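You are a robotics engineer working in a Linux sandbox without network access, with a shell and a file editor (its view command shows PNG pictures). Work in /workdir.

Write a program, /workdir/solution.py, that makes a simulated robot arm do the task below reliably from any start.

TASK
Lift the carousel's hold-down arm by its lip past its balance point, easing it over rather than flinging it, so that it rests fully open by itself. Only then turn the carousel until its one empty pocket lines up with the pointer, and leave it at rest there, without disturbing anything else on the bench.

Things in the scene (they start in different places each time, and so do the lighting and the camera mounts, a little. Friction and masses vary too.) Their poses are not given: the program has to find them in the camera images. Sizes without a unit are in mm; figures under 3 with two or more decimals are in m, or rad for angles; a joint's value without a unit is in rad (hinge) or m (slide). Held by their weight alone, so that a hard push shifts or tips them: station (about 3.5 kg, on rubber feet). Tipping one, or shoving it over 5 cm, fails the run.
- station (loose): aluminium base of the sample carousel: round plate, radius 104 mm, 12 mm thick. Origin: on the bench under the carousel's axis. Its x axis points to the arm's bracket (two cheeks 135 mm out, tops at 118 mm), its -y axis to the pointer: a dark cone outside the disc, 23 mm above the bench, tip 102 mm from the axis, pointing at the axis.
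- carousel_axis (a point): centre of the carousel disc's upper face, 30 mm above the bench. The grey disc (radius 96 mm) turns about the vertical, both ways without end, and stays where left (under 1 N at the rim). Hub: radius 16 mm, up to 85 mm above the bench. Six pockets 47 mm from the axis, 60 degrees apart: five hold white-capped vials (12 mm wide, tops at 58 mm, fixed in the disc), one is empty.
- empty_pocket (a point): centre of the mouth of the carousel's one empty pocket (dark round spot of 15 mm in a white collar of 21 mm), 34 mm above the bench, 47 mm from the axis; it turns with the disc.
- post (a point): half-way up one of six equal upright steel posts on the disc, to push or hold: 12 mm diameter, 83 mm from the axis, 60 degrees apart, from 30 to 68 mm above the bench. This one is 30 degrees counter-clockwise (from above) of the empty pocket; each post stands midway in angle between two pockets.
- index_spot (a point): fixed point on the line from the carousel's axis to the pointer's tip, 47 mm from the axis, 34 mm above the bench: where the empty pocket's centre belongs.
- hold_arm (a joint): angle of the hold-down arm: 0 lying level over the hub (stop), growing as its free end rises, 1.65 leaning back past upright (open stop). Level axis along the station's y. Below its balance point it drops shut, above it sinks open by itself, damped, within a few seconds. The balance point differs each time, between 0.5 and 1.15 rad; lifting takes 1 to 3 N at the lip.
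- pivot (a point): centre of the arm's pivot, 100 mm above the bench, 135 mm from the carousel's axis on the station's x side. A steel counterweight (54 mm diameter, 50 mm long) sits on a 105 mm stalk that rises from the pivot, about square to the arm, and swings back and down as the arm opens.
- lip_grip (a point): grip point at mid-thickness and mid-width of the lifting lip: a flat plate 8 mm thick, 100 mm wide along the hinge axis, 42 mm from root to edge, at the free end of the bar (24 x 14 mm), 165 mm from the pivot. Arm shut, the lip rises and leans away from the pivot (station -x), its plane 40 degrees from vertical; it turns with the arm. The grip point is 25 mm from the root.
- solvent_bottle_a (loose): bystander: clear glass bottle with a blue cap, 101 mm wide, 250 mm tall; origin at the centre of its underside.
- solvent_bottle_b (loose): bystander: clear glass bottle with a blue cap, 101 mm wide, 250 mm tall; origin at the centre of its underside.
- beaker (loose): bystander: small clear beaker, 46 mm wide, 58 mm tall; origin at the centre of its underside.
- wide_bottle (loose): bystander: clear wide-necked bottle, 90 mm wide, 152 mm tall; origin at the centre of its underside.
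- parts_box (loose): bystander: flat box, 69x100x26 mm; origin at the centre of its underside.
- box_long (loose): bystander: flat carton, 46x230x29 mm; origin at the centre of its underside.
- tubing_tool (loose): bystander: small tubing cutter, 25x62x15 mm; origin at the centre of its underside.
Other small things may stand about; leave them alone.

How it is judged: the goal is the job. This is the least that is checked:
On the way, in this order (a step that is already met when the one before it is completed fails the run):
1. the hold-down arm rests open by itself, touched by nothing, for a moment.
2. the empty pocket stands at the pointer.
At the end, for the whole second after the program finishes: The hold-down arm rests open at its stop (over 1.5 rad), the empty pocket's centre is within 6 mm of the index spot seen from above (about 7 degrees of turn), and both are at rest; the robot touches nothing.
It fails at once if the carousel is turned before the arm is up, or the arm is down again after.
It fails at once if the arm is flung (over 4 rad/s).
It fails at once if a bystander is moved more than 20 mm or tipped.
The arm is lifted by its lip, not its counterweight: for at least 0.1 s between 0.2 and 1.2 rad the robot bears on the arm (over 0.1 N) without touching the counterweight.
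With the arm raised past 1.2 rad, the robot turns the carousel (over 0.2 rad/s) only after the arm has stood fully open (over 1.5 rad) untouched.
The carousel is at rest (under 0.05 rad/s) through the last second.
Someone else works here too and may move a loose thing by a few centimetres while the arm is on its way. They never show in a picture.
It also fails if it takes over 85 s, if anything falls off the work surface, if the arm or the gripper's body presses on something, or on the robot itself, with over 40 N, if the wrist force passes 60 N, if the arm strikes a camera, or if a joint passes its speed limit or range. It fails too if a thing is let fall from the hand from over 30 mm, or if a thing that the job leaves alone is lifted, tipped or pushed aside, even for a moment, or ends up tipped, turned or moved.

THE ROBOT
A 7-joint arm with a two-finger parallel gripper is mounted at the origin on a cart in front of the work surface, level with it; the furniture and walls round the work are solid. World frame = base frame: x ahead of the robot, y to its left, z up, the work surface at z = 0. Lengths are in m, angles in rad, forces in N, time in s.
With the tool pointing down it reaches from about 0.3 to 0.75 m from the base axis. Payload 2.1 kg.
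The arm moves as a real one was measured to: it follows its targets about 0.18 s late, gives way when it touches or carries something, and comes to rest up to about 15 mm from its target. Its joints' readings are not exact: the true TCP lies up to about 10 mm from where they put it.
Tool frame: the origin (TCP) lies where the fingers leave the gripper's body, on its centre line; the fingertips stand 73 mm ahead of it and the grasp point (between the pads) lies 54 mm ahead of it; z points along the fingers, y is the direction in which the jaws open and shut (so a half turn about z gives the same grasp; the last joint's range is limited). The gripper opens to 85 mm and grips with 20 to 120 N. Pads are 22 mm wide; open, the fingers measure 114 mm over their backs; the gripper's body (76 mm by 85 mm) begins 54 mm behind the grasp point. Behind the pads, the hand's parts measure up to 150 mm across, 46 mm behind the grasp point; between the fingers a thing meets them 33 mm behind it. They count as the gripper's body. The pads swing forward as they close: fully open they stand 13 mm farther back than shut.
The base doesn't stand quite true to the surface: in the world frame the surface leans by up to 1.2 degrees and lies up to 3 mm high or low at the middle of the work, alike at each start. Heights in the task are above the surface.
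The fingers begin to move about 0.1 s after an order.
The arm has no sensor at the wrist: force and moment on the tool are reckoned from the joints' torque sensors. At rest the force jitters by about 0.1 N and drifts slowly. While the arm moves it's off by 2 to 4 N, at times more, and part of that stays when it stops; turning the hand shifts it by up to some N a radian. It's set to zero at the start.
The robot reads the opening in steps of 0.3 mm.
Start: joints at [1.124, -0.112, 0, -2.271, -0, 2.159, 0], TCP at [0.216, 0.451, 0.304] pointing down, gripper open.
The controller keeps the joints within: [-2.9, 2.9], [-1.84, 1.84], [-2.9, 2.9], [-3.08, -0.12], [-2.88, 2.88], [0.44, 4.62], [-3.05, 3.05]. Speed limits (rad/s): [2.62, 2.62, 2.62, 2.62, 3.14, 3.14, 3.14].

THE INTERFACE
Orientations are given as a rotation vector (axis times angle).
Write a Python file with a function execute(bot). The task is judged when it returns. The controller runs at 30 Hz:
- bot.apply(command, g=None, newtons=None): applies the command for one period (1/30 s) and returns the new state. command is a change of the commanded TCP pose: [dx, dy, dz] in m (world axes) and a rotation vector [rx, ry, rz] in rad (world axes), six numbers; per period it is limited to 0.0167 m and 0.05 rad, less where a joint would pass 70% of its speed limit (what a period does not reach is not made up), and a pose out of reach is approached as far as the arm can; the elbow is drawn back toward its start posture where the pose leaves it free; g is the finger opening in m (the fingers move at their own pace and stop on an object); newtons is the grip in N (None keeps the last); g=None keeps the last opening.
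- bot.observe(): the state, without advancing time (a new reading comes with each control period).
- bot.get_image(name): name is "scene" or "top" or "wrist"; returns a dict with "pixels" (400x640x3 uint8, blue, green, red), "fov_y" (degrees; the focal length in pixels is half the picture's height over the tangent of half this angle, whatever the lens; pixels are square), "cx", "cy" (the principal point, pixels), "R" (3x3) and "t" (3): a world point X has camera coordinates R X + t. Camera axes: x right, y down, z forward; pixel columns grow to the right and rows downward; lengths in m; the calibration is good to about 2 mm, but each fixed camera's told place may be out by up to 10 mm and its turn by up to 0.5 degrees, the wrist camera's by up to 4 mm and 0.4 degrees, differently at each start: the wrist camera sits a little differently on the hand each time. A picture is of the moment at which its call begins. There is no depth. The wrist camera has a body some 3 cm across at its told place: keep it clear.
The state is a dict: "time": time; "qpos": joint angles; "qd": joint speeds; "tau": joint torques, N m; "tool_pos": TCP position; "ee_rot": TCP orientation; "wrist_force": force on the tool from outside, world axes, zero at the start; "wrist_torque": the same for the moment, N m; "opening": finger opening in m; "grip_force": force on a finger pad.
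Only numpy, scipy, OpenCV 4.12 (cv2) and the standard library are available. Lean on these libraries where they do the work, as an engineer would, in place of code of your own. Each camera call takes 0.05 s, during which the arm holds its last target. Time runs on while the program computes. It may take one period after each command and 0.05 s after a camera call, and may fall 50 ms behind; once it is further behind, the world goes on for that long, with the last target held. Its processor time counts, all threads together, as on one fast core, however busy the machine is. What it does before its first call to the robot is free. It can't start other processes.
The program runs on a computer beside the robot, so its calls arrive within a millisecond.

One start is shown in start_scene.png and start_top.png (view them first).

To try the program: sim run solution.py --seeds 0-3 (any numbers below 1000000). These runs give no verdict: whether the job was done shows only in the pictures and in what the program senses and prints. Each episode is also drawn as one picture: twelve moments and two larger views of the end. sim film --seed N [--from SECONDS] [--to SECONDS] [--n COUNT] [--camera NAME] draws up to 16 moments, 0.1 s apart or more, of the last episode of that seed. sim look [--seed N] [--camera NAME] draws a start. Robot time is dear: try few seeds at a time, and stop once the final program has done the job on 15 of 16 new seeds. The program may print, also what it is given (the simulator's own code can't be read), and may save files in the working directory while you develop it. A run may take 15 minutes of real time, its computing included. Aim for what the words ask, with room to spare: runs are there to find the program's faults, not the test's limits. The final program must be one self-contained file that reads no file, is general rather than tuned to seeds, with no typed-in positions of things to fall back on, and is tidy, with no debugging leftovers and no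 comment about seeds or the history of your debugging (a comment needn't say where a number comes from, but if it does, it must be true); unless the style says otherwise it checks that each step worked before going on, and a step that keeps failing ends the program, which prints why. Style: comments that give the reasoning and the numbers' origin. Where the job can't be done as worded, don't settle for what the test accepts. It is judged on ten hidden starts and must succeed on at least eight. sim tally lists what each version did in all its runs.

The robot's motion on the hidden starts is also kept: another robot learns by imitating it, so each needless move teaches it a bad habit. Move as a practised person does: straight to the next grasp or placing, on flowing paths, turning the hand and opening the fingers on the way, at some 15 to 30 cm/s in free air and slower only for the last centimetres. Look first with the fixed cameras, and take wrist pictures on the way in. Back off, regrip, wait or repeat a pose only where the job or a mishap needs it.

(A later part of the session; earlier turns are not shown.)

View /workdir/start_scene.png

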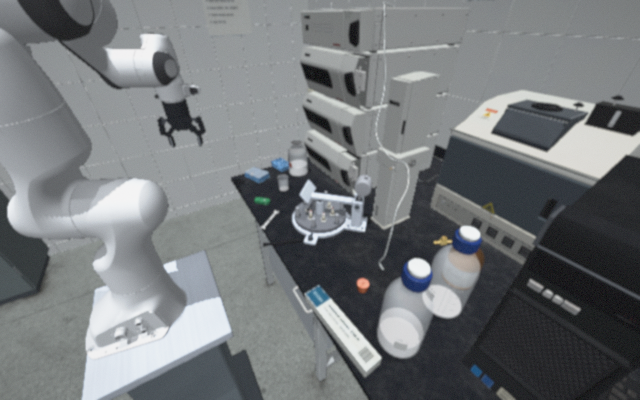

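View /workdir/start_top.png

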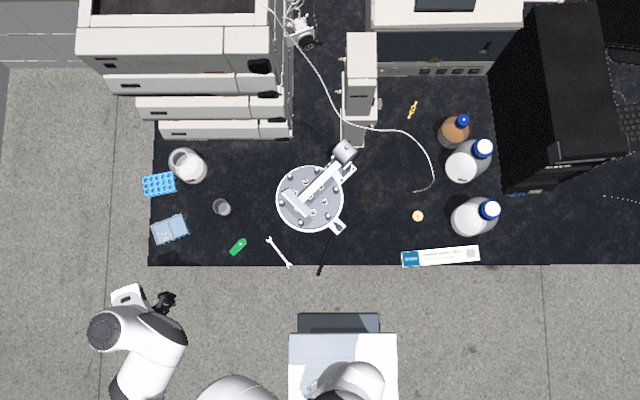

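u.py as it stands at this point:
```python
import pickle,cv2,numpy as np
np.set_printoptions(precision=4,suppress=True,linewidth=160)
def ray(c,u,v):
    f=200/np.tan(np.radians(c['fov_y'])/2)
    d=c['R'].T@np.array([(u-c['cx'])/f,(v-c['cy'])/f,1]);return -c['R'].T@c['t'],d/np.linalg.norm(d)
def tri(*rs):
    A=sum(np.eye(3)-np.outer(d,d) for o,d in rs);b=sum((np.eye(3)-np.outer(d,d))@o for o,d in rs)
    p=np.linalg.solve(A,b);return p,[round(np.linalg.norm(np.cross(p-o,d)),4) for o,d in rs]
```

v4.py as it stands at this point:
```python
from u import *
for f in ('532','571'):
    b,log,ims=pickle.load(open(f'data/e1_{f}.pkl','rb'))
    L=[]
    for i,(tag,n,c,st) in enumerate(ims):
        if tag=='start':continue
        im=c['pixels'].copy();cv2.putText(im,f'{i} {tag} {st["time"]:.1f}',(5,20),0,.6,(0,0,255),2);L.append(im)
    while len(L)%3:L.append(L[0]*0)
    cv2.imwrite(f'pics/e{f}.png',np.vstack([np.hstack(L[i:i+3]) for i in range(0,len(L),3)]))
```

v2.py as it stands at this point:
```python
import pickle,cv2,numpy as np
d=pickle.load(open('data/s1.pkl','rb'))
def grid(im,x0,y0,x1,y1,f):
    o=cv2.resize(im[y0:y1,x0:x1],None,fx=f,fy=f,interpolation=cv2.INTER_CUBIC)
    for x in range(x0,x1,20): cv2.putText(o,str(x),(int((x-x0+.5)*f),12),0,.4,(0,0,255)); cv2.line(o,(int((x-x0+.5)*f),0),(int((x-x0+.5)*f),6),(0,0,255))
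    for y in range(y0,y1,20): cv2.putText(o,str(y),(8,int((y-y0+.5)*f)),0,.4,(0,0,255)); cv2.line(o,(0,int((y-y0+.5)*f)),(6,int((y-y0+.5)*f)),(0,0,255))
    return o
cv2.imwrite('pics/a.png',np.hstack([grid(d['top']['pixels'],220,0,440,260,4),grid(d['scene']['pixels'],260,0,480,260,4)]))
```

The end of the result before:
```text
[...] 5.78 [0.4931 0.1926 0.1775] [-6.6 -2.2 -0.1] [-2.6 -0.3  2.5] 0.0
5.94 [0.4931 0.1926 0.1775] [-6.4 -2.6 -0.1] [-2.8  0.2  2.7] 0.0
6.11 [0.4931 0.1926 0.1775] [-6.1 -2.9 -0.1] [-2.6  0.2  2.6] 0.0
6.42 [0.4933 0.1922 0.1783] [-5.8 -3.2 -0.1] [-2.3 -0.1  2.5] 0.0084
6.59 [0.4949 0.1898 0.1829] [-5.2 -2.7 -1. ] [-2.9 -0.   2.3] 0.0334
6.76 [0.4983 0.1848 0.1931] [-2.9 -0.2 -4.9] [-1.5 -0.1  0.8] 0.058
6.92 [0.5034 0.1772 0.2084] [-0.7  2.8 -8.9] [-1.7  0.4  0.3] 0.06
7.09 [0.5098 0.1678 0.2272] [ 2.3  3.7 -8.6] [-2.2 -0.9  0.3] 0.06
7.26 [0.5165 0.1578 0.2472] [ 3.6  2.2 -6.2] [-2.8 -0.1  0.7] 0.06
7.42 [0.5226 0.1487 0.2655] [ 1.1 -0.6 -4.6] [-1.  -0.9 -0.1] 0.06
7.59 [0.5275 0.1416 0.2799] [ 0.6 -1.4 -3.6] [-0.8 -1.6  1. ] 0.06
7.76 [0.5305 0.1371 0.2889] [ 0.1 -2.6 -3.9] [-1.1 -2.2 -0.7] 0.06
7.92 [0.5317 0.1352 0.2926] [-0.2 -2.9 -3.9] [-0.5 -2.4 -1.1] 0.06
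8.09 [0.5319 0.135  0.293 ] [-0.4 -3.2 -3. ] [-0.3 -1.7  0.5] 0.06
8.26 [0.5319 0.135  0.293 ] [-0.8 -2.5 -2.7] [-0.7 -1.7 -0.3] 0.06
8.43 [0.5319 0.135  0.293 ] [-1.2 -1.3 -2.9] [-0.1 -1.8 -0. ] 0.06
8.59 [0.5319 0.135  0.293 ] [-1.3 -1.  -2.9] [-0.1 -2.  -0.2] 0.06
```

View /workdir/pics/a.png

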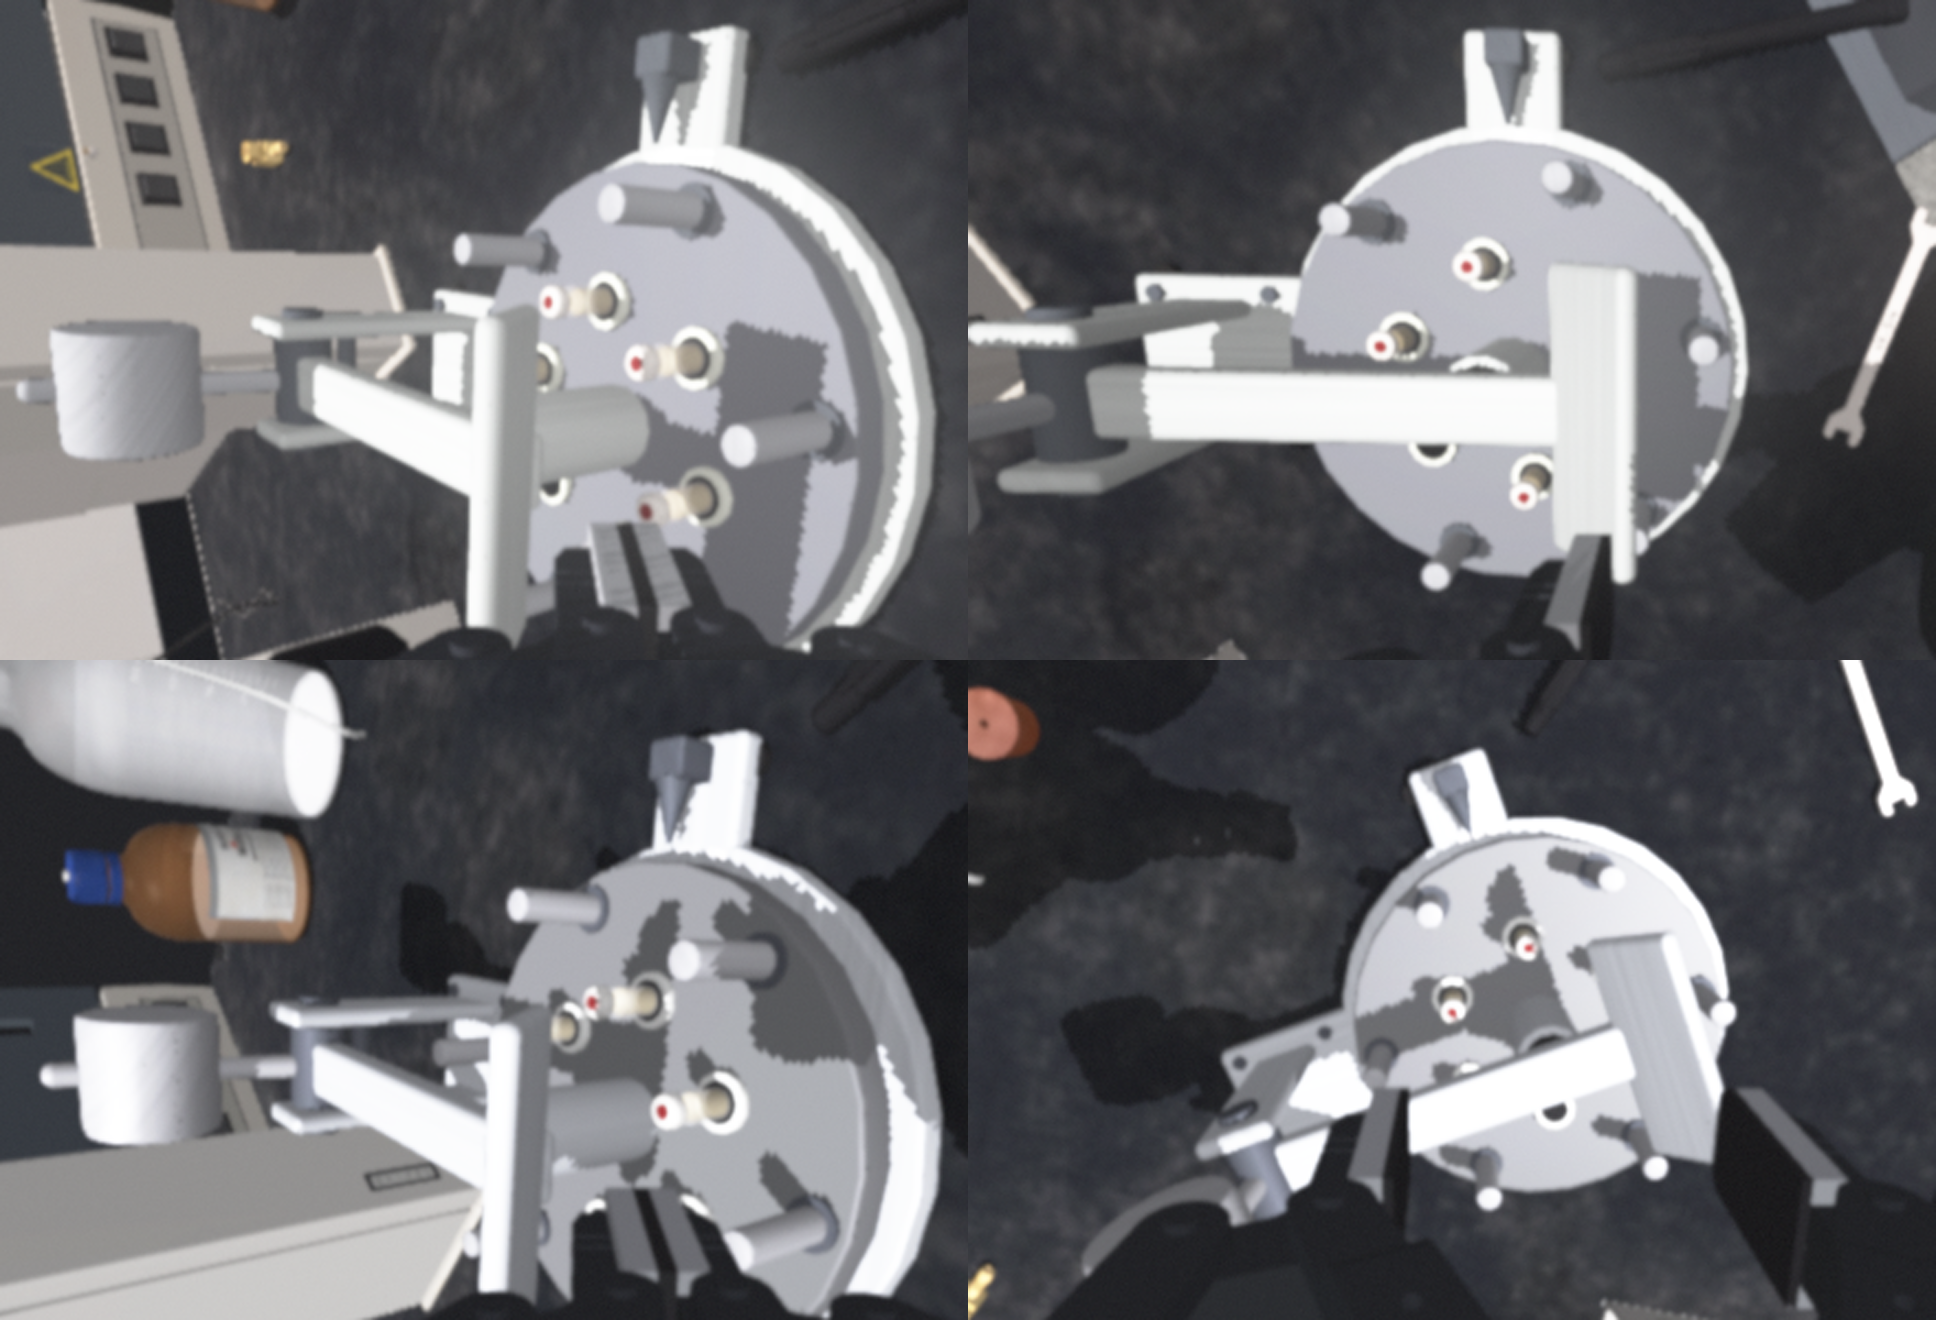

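```bash
cd /workdir; cat > vis.py <<'E'
import cv2
import numpy as np
from scipy.spatial.transform import Rotation

D=dict(tabw=.020,tabl=.145,tabz=.012,z0=.002,footw=.043,footl=.165,footz=.012,rootx=.148,rootz=0.,barz=0.,chx0=.12,chx1=.15,chy0=.02,chy1=.028,cwr=.105,cwx=0.,pr=.104,dr=.096,pz=.012)
PIVOT=np.array([.135,0,.1])
def rot_z(a):
    c,s=np.cos(a),np.sin(a);return np.array([[c,-s,0],[s,c,0],[0,0,1.]])
def rot_y(a):
    c,s=np.cos(a),np.sin(a);return np.array([[c,0,s],[0,1.,0],[-s,0,c]])
BASE,DISC,ARM=0,1,2
def solids(disc,arm,D=D):
    """(kind, part, centre, axes, half sizes)"""
    I=np.eye(3);out=[]
    def box(x0,x1,y0,y1,z0,z1): out.append(('box',BASE,np.array([x0+x1,y0+y1,z0+z1])/2,I,np.array([x1-x0,y1-y0,z1-z0])/2))
    def cyl(part,x,y,r,z0,z1): out.append(('cyl',part,np.array([x,y,(z0+z1)/2]),I,np.array([r,r,(z1-z0)/2])))
    cyl(BASE,0,0,D['pr'],D['z0'],D['pz']);cyl(BASE,0,0,D['dr'],.016,.030);cyl(BASE,0,0,.016,.030,.085)
    box(-D['tabw'],D['tabw'],-D['tabl'],-.09,D['z0'],D['tabz'])
    box(.08,D['footl'],-D['footw'],D['footw'],D['z0'],D['footz'])
    box(D['chx0'],D['chx1'],D['chy0'],D['chy1'],.012,.118);box(D['chx0'],D['chx1'],-D['chy1'],-D['chy0'],.012,.118)
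    A=rot_y(arm);L=rot_y(-np.radians(40))
    out.append(('box',ARM,PIVOT+A@[-D['rootx']/2,0,D['barz']],A,np.array([D['rootx']/2,.012,.007])))
    out.append(('box',ARM,PIVOT+A@([-D['rootx'],0,D['rootz']]+L@[0,0,.021]),A@L,np.array([.004,.05,.021])))
    out.append(('cyl',ARM,PIVOT+A@[D['cwx'],0,D['cwr']],A,np.array([.027,.027,.025])))
    if disc is not None:
        for k in range(6):
            a=disc+k*np.pi/3
            cyl(DISC,.083*np.cos(a+np.pi/6),.083*np.sin(a+np.pi/6),.006,.030,.068)
            cyl(DISC,.047*np.cos(a),.047*np.sin(a),.0105,.030,.034)
    return out
def edges(S,eye,step):
    P=[];T=[];K=[];ID=[]
    for j,(kind,part,c,A,h) in enumerate(S):
        e=A.T@(eye-c);p=[];t=[]
        def line(a,b):
            n=max(2,int(np.linalg.norm(b-a)/step));u=(np.arange(n)[:,None]+.5)/n
            p.append(a+u*(b-a));t.append(np.tile((b-a)/np.linalg.norm(b-a),(n,1)))
        if kind=='box':
            for i in range(3):
                m,n=(i+1)%3,(i+2)%3
                for sm in(-1,1):
                    for sn in(-1,1):
                        if (sm*e[m]>h[m])!=(sn*e[n]>h[n]):
                            a=np.zeros(3);a[m]=sm*h[m];a[n]=sn*h[n];b=a.copy();a[i]=-h[i];b[i]=h[i];line(a,b)
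        else:
            n=max(10,int(2*np.pi*h[0]/step));a=np.arange(n)*2*np.pi/n;r=np.c_[np.cos(a),np.sin(a),0*a];tt=np.c_[-np.sin(a),np.cos(a),0*a]
            front=r@e>h[0]
            for s in(-1,1):
                keep=np.ones(n,bool) if s*e[2]>h[2] else front
                p.append(r[keep]*h[0]+[0,0,s*h[2]]);t.append(tt[keep])
            d=np.hypot(e[0],e[1])
            if d>h[0] and h[2]>.01:
                for s in(-1,1):
                    b=np.arctan2(e[1],e[0])+s*np.arccos(h[0]/d);q=np.array([np.cos(b),np.sin(b),0])*h[0];line(q-[0,0,h[2]],q+[0,0,h[2]])
        p=np.vstack(p);P.append(p@A.T+c);T.append(np.vstack(t)@A.T);K+=[part]*len(p);ID+=[j]*len(p)
    P=np.vstack(P);T=np.vstack(T);K=np.array(K);ID=np.array(ID)
    ok=~hidden(S,P,eye,ID)
    return P[ok],T[ok],K[ok],ID[ok],ok
def hidden(S,P,eye,ID):
    hid=np.zeros(len(P),bool)
    for j,(kind,part,c,A,h) in enumerate(S):
        o=(P-c)@A;d=(eye-P)@A+1e-12;h=h+.0003
        t0=(-h-o)/d;t1=(h-o)/d;lo=np.minimum(t0,t1).max(1);hi=np.maximum(t0,t1).min(1)
        if kind=='cyl':
            a=(d[:,:2]**2).sum(1);b=(o[:,:2]*d[:,:2]).sum(1);q=b*b-a*((o[:,:2]**2).sum(1)-h[0]**2);s=np.sqrt(np.maximum(q,0))
            lo=np.maximum(lo,(-b-s)/a);hi=np.minimum(hi,(-b+s)/a)
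        hid|=(hi>np.maximum(lo,0))&(ID!=j)
    return hid
def proj(c,P):
    f=200/np.tan(np.radians(c['fov_y'])/2);q=P@c['R'].T+c['t']
    return q[...,:2]/q[...,2:]*f+[c['cx'],c['cy']]
def frame(x): return Rotation.from_rotvec([x[4],x[5],0]).as_matrix()@rot_z(x[3])
def sample(g,uv): return cv2.remap(g,uv[...,0].astype(np.float32),uv[...,1].astype(np.float32),cv2.INTER_LINEAR,borderMode=cv2.BORDER_REPLICATE)
def match(c,g,x,disc,rng,D=D,step=.005,vmax=400):
    R=frame(x);eye=R.T@(-c['R'].T@c['t']-x[:3])
    P,T,K,ID,ok=edges(solids(x[6] if disc else None,x[7],D),eye,step)
    W=P@R.T+x[:3];uv=proj(c,W);t=proj(c,W+1e-4*T@R.T)-uv;t/=np.linalg.norm(t,axis=1)[:,None]+1e-12;n=np.c_[-t[:,1],t[:,0]]
    s=np.arange(-rng-1,rng+2)
    pr=sum(sample(g,uv[:,None]+s[None,:,None]*n[:,None]+k*t[:,None]) for k in(-2,0,2))/3
    G=abs(pr[:,2:]-pr[:,:-2])/2
    pk=np.zeros_like(G,bool);pk[:,1:-1]=(G[:,1:-1]>=G[:,2:])&(G[:,1:-1]>G[:,:-2])&(G[:,1:-1]>3)
    sc=pk*np.minimum(G,15)*np.exp(-.5*(s[1:-1]/(rng*.6))**2);i=sc.argmax(1).clip(1,G.shape[1]-2);a=np.arange(len(i))
    off=s[1:-1][i]+.5*(G[a,i-1]-G[a,i+1])/np.minimum(G[a,i-1]-2*G[a,i]+G[a,i+1],-1e-6)
    good=(sc.max(1)>0)&(uv[:,0]>3)&(uv[:,0]<636)&(uv[:,1]>3)&(uv[:,1]<vmax)
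    return P,K,ID,uv,n,off,good,ok
def fit(c,x,disc=False,D=D,rngs=(14,10,7,5,4,3,3),vmax=400,free_arm=False):
    g=cv2.cvtColor(c['pixels'],cv2.COLOR_BGR2GRAY).astype(np.float32);x=x.copy();x0=x.copy()
    sig=np.array([.05,.05,.02,.3,.015,.015,.3,.3 if free_arm else 1e-4])
    for rng in rngs:
        P,K,ID,uv,n,off,good,_=match(c,g,x,disc,rng,D,vmax=vmax)
        R=frame(x);W=P@R.T;J=[]
        for dW in (*np.eye(3),np.cross([0,0,1],W),np.cross([1,0,0],W),np.cross([0,1,0],W),(K==DISC)[:,None]*np.cross(R[:,2],W),(K==ARM)[:,None]*np.cross(R[:,1],(P-PIVOT)@R.T)):
            J.append(((proj(c,W+x[:3]+1e-5*dW)-uv)*n).sum(1)/1e-5)
        J=np.array(J).T[good];o=off[good];dx=np.zeros(8)
        for it in range(4):
            w=.25/(1+((o-J@dx)/(rng*.25))**2)
            dx=np.linalg.solve(J.T@(J*w[:,None])+np.diag(sig**-2.),J.T@(w*o)+(x0-x)/sig**2)
        x+=dx
    return x,(abs(o-J@dx)<1).sum()/len(P)
def draw(c,x,disc=False,D=D,f=2,crop=None):
    R=frame(x);eye=R.T@(-c['R'].T@c['t']-x[:3])
    P=edges(solids(x[6] if disc else None,x[7],D),eye,.003)[0];uv=proj(c,P@R.T+x[:3])
    im=cv2.resize(c['pixels'],None,fx=f,fy=f,interpolation=cv2.INTER_CUBIC)
    for p in uv: cv2.circle(im,tuple(np.round((p+.5)*f-.5).astype(int)),1,(0,0,255),-1)
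    return im
E
cat > v6.py <<'E'
from u import *
from vis import *
import time
L=[]
for f,idx in (('532',(6,9,12,15,16)),('571',(6,9,12,15,16))):
    b,log,ims=pickle.load(open(f'data/e1_{f}.pkl','rb'))
    x=np.array([b[1],b[2],0,b[3],0,0,0,0]);x,q=fit(ims[0][2],x,rngs=(5,4,3,3));print('top',x,q)
    xs,q=fit(ims[1][2],x,rngs=(7,5,4,3,3));print('scene',xs,q)
    for i in idx:
        t=time.time()
        if f=='571' and i==9:x[:2]+=[.015,-.01]
        x,q=fit(ims[i][2],x,rngs=(25,20,14,10,7,5,4,3,3),vmax=260);print(i,x,q,time.time()-t)
        if i in(9,12,16):L.append(draw(ims[i][2],x)[:600,:950])
cv2.imwrite('pics/a.png',np.hstack([np.vstack(L[:3]),np.vstack(L[3:])]))
E
python3 v6.py
```

View /workdir/pics/a.png

```text
top [ 0.5338  0.1274 -0.0083  5.7117  0.0268 -0.0131  0.      0.    ] 0.744408945686901
scene [ 0.5491  0.1329 -0.0126  5.7532  0.0167 -0.0267  0.     -0.    ] 0.5465116279069767
6 [ 0.5617  0.1162 -0.0179  5.6947  0.0264 -0.0537  0.     -0.    ] 0.31442463533225284 0.0737464427947998
9 [ 0.5591  0.1155 -0.0169  5.692   0.0418  0.024   0.      0.    ] 0.3621908127208481 0.07184338569641113
12 [ 0.558   0.1065 -0.0009  5.664   0.0251  0.0187  0.      0.    ] 0.32065217391304346 0.07042288780212402
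15 [0.549  0.0994 0.0077 5.6791 0.0076 0.0169 0.     0.    ] 0.3136593591905565 0.06821799278259277
16 [ 0.5519  0.1006  0.0019  5.6861 -0.0029  0.0018  0.      0.    ] 0.40229885057471265 0.0648796558380127
top [ 0.5737  0.0772  0.0005  5.2928  0.0092 -0.0113  0.      0.    ] 0.6912
scene [ 0.5754  0.0816 -0.0037  5.2687  0.0059 -0.0215  0.     -0.    ] 0.5221088435374149
6 [ 0.5793  0.0736 -0.002   5.252  -0.0541 -0.0521  0.     -0.    ] 0.4319327731092437 0.07187032699584961
9 [ 0.5977  0.0646  0.002   5.2696 -0.046  -0.0881  0.     -0.    ] 0.28620689655172415 0.07103419303894043
12 [ 0.5898  0.0582  0.0031  5.2737 -0.0615 -0.0723  0.     -0.    ] 0.36770428015564205 0.06562447547912598
15 [ 0.5921  0.0512  0.0027  5.2718 -0.0956 -0.0885  0.     -0.    ] 0.2695035460992908 0.06895160675048828
16 [ 0.5911  0.0539  0.0076  5.2634 -0.0727 -0.0777  0.     -0.    ] 0.3416988416988417 0.06721091270446777
```

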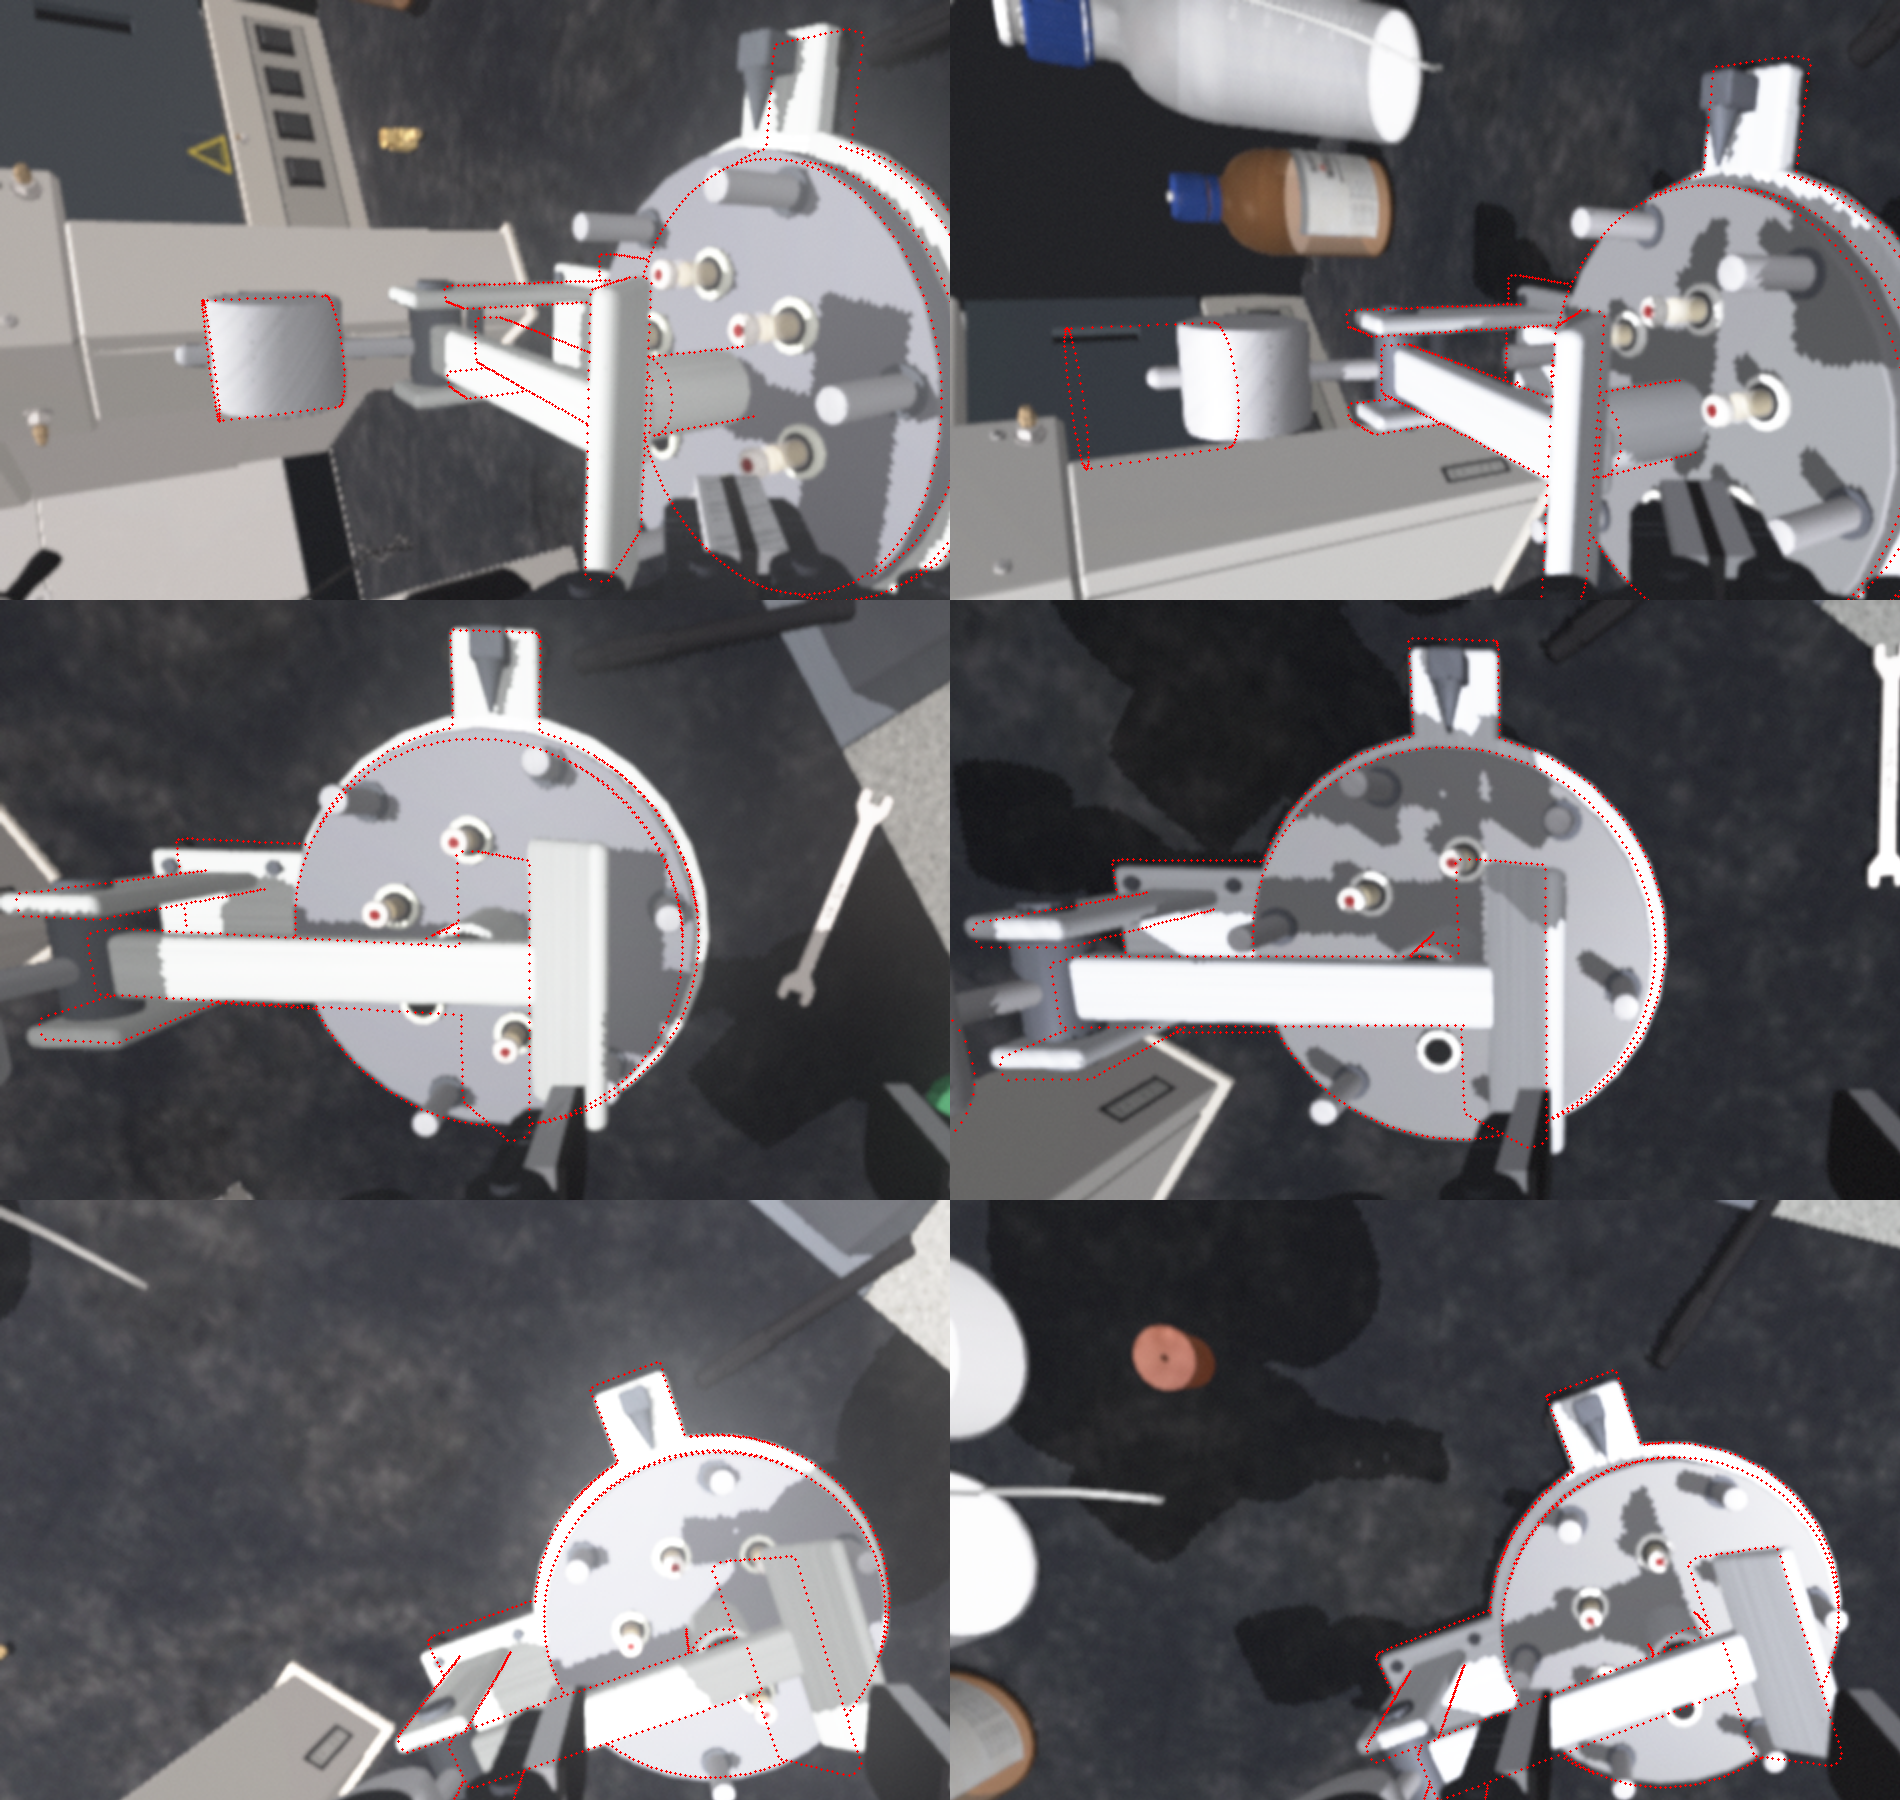

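```bash
cd /workdir; sed -i 's/rootx=.148/rootx=.165/; s/tabl=.145/tabl=.142/; s/footw=.043/footw=.040/; s/cwr=.105/cwr=.078/' vis.py
cat >> vis.py <<'E'
def disc_angle(c,x):
    b=c['pixels'].astype(np.float32);red=cv2.GaussianBlur(b[...,2]-np.maximum(b[...,0],b[...,1]),(0,0),2)
    a=np.radians(np.arange(360));P=np.c_[.047*np.cos(a),.047*np.sin(a),0*a+.058]
    v=sample(red,proj(c,P@frame(x).T+x[:3])[None])[0]
    return a[v.reshape(6,60).sum(0).argmax()]
E
cat > v6.py <<'E'
from u import *
from vis import *
import time
L=[];F=[]
for f,idx in (('532',(16,15,12,9,6,4)),('571',(16,15,12,9))):
    b,log,ims=pickle.load(open(f'data/e1_{f}.pkl','rb'))
    x=np.array([.552,.1006,0,5.686,0,0,0,0]) if f=='532' else np.array([.591,.054,0,5.27,0,0,0,0])
    for i in idx:
        c=ims[i][2];x[4:6]=0
        best=None
        for k in range(12):
            y=x.copy();y[:3]+=np.random.randn(3)*.004*(k>0)
            y,q=fit(c,y,rngs=(14,10,7,5),vmax=260)
            if i==16:y[6]=disc_angle(c,y)
            y,q=fit(c,y,True,rngs=(7,5,4,3,3),vmax=260)
            if best is None or q>best[0]:best=q,y
        q,x=best;print(i,x,q);F.append((c,x.copy()))
        if i in(9,12,16):L.append(draw(ims[i][2],x,True)[:600,:1000])
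pickle.dump(F,open('data/F.pkl','wb'))
cv2.imwrite('pics/a.png',np.hstack([np.vstack(L[:3]),np.vstack(L[3:])]))
E
python3 v6.py
```

View /workdir/pics/a.png

```text
16 [ 0.5524  0.1007  0.0035  5.6875 -0.0029 -0.0294  0.7185  0.    ] 0.48513302034428796
15 [ 0.5497  0.099   0.0055  5.6931 -0.0051 -0.035   0.7172 -0.    ] 0.43612903225806454
12 [ 0.5522  0.1049  0.0052  5.6825  0.0006 -0.0251  0.7302 -0.    ] 0.5383435582822086
9 [ 0.551   0.1175  0.0071  5.7008  0.0244 -0.0387  0.7297 -0.    ] 0.5342657342657343
6 [ 0.5524  0.1167  0.0087  5.7003  0.0226 -0.0401  0.726   0.    ] 0.6504599211563732
4 [ 0.5523  0.1159  0.0095  5.696   0.019  -0.0386  0.727   0.    ] 0.6653846153846154
16 [ 0.5913  0.0542  0.0037  5.2612 -0.0045 -0.0206  0.3731 -0.    ] 0.4457652303120357
15 [ 0.5915  0.0515  0.0046  5.2682  0.0034 -0.0258  0.3622 -0.    ] 0.4489003880983182
12 [ 0.5898  0.058   0.0047  5.2648  0.0037 -0.0258  0.3713 -0.    ] 0.6098654708520179
9 [ 0.5948  0.0671  0.0049  5.281   0.0174 -0.0412  0.3684  0.    ] 0.4790257104194858
```

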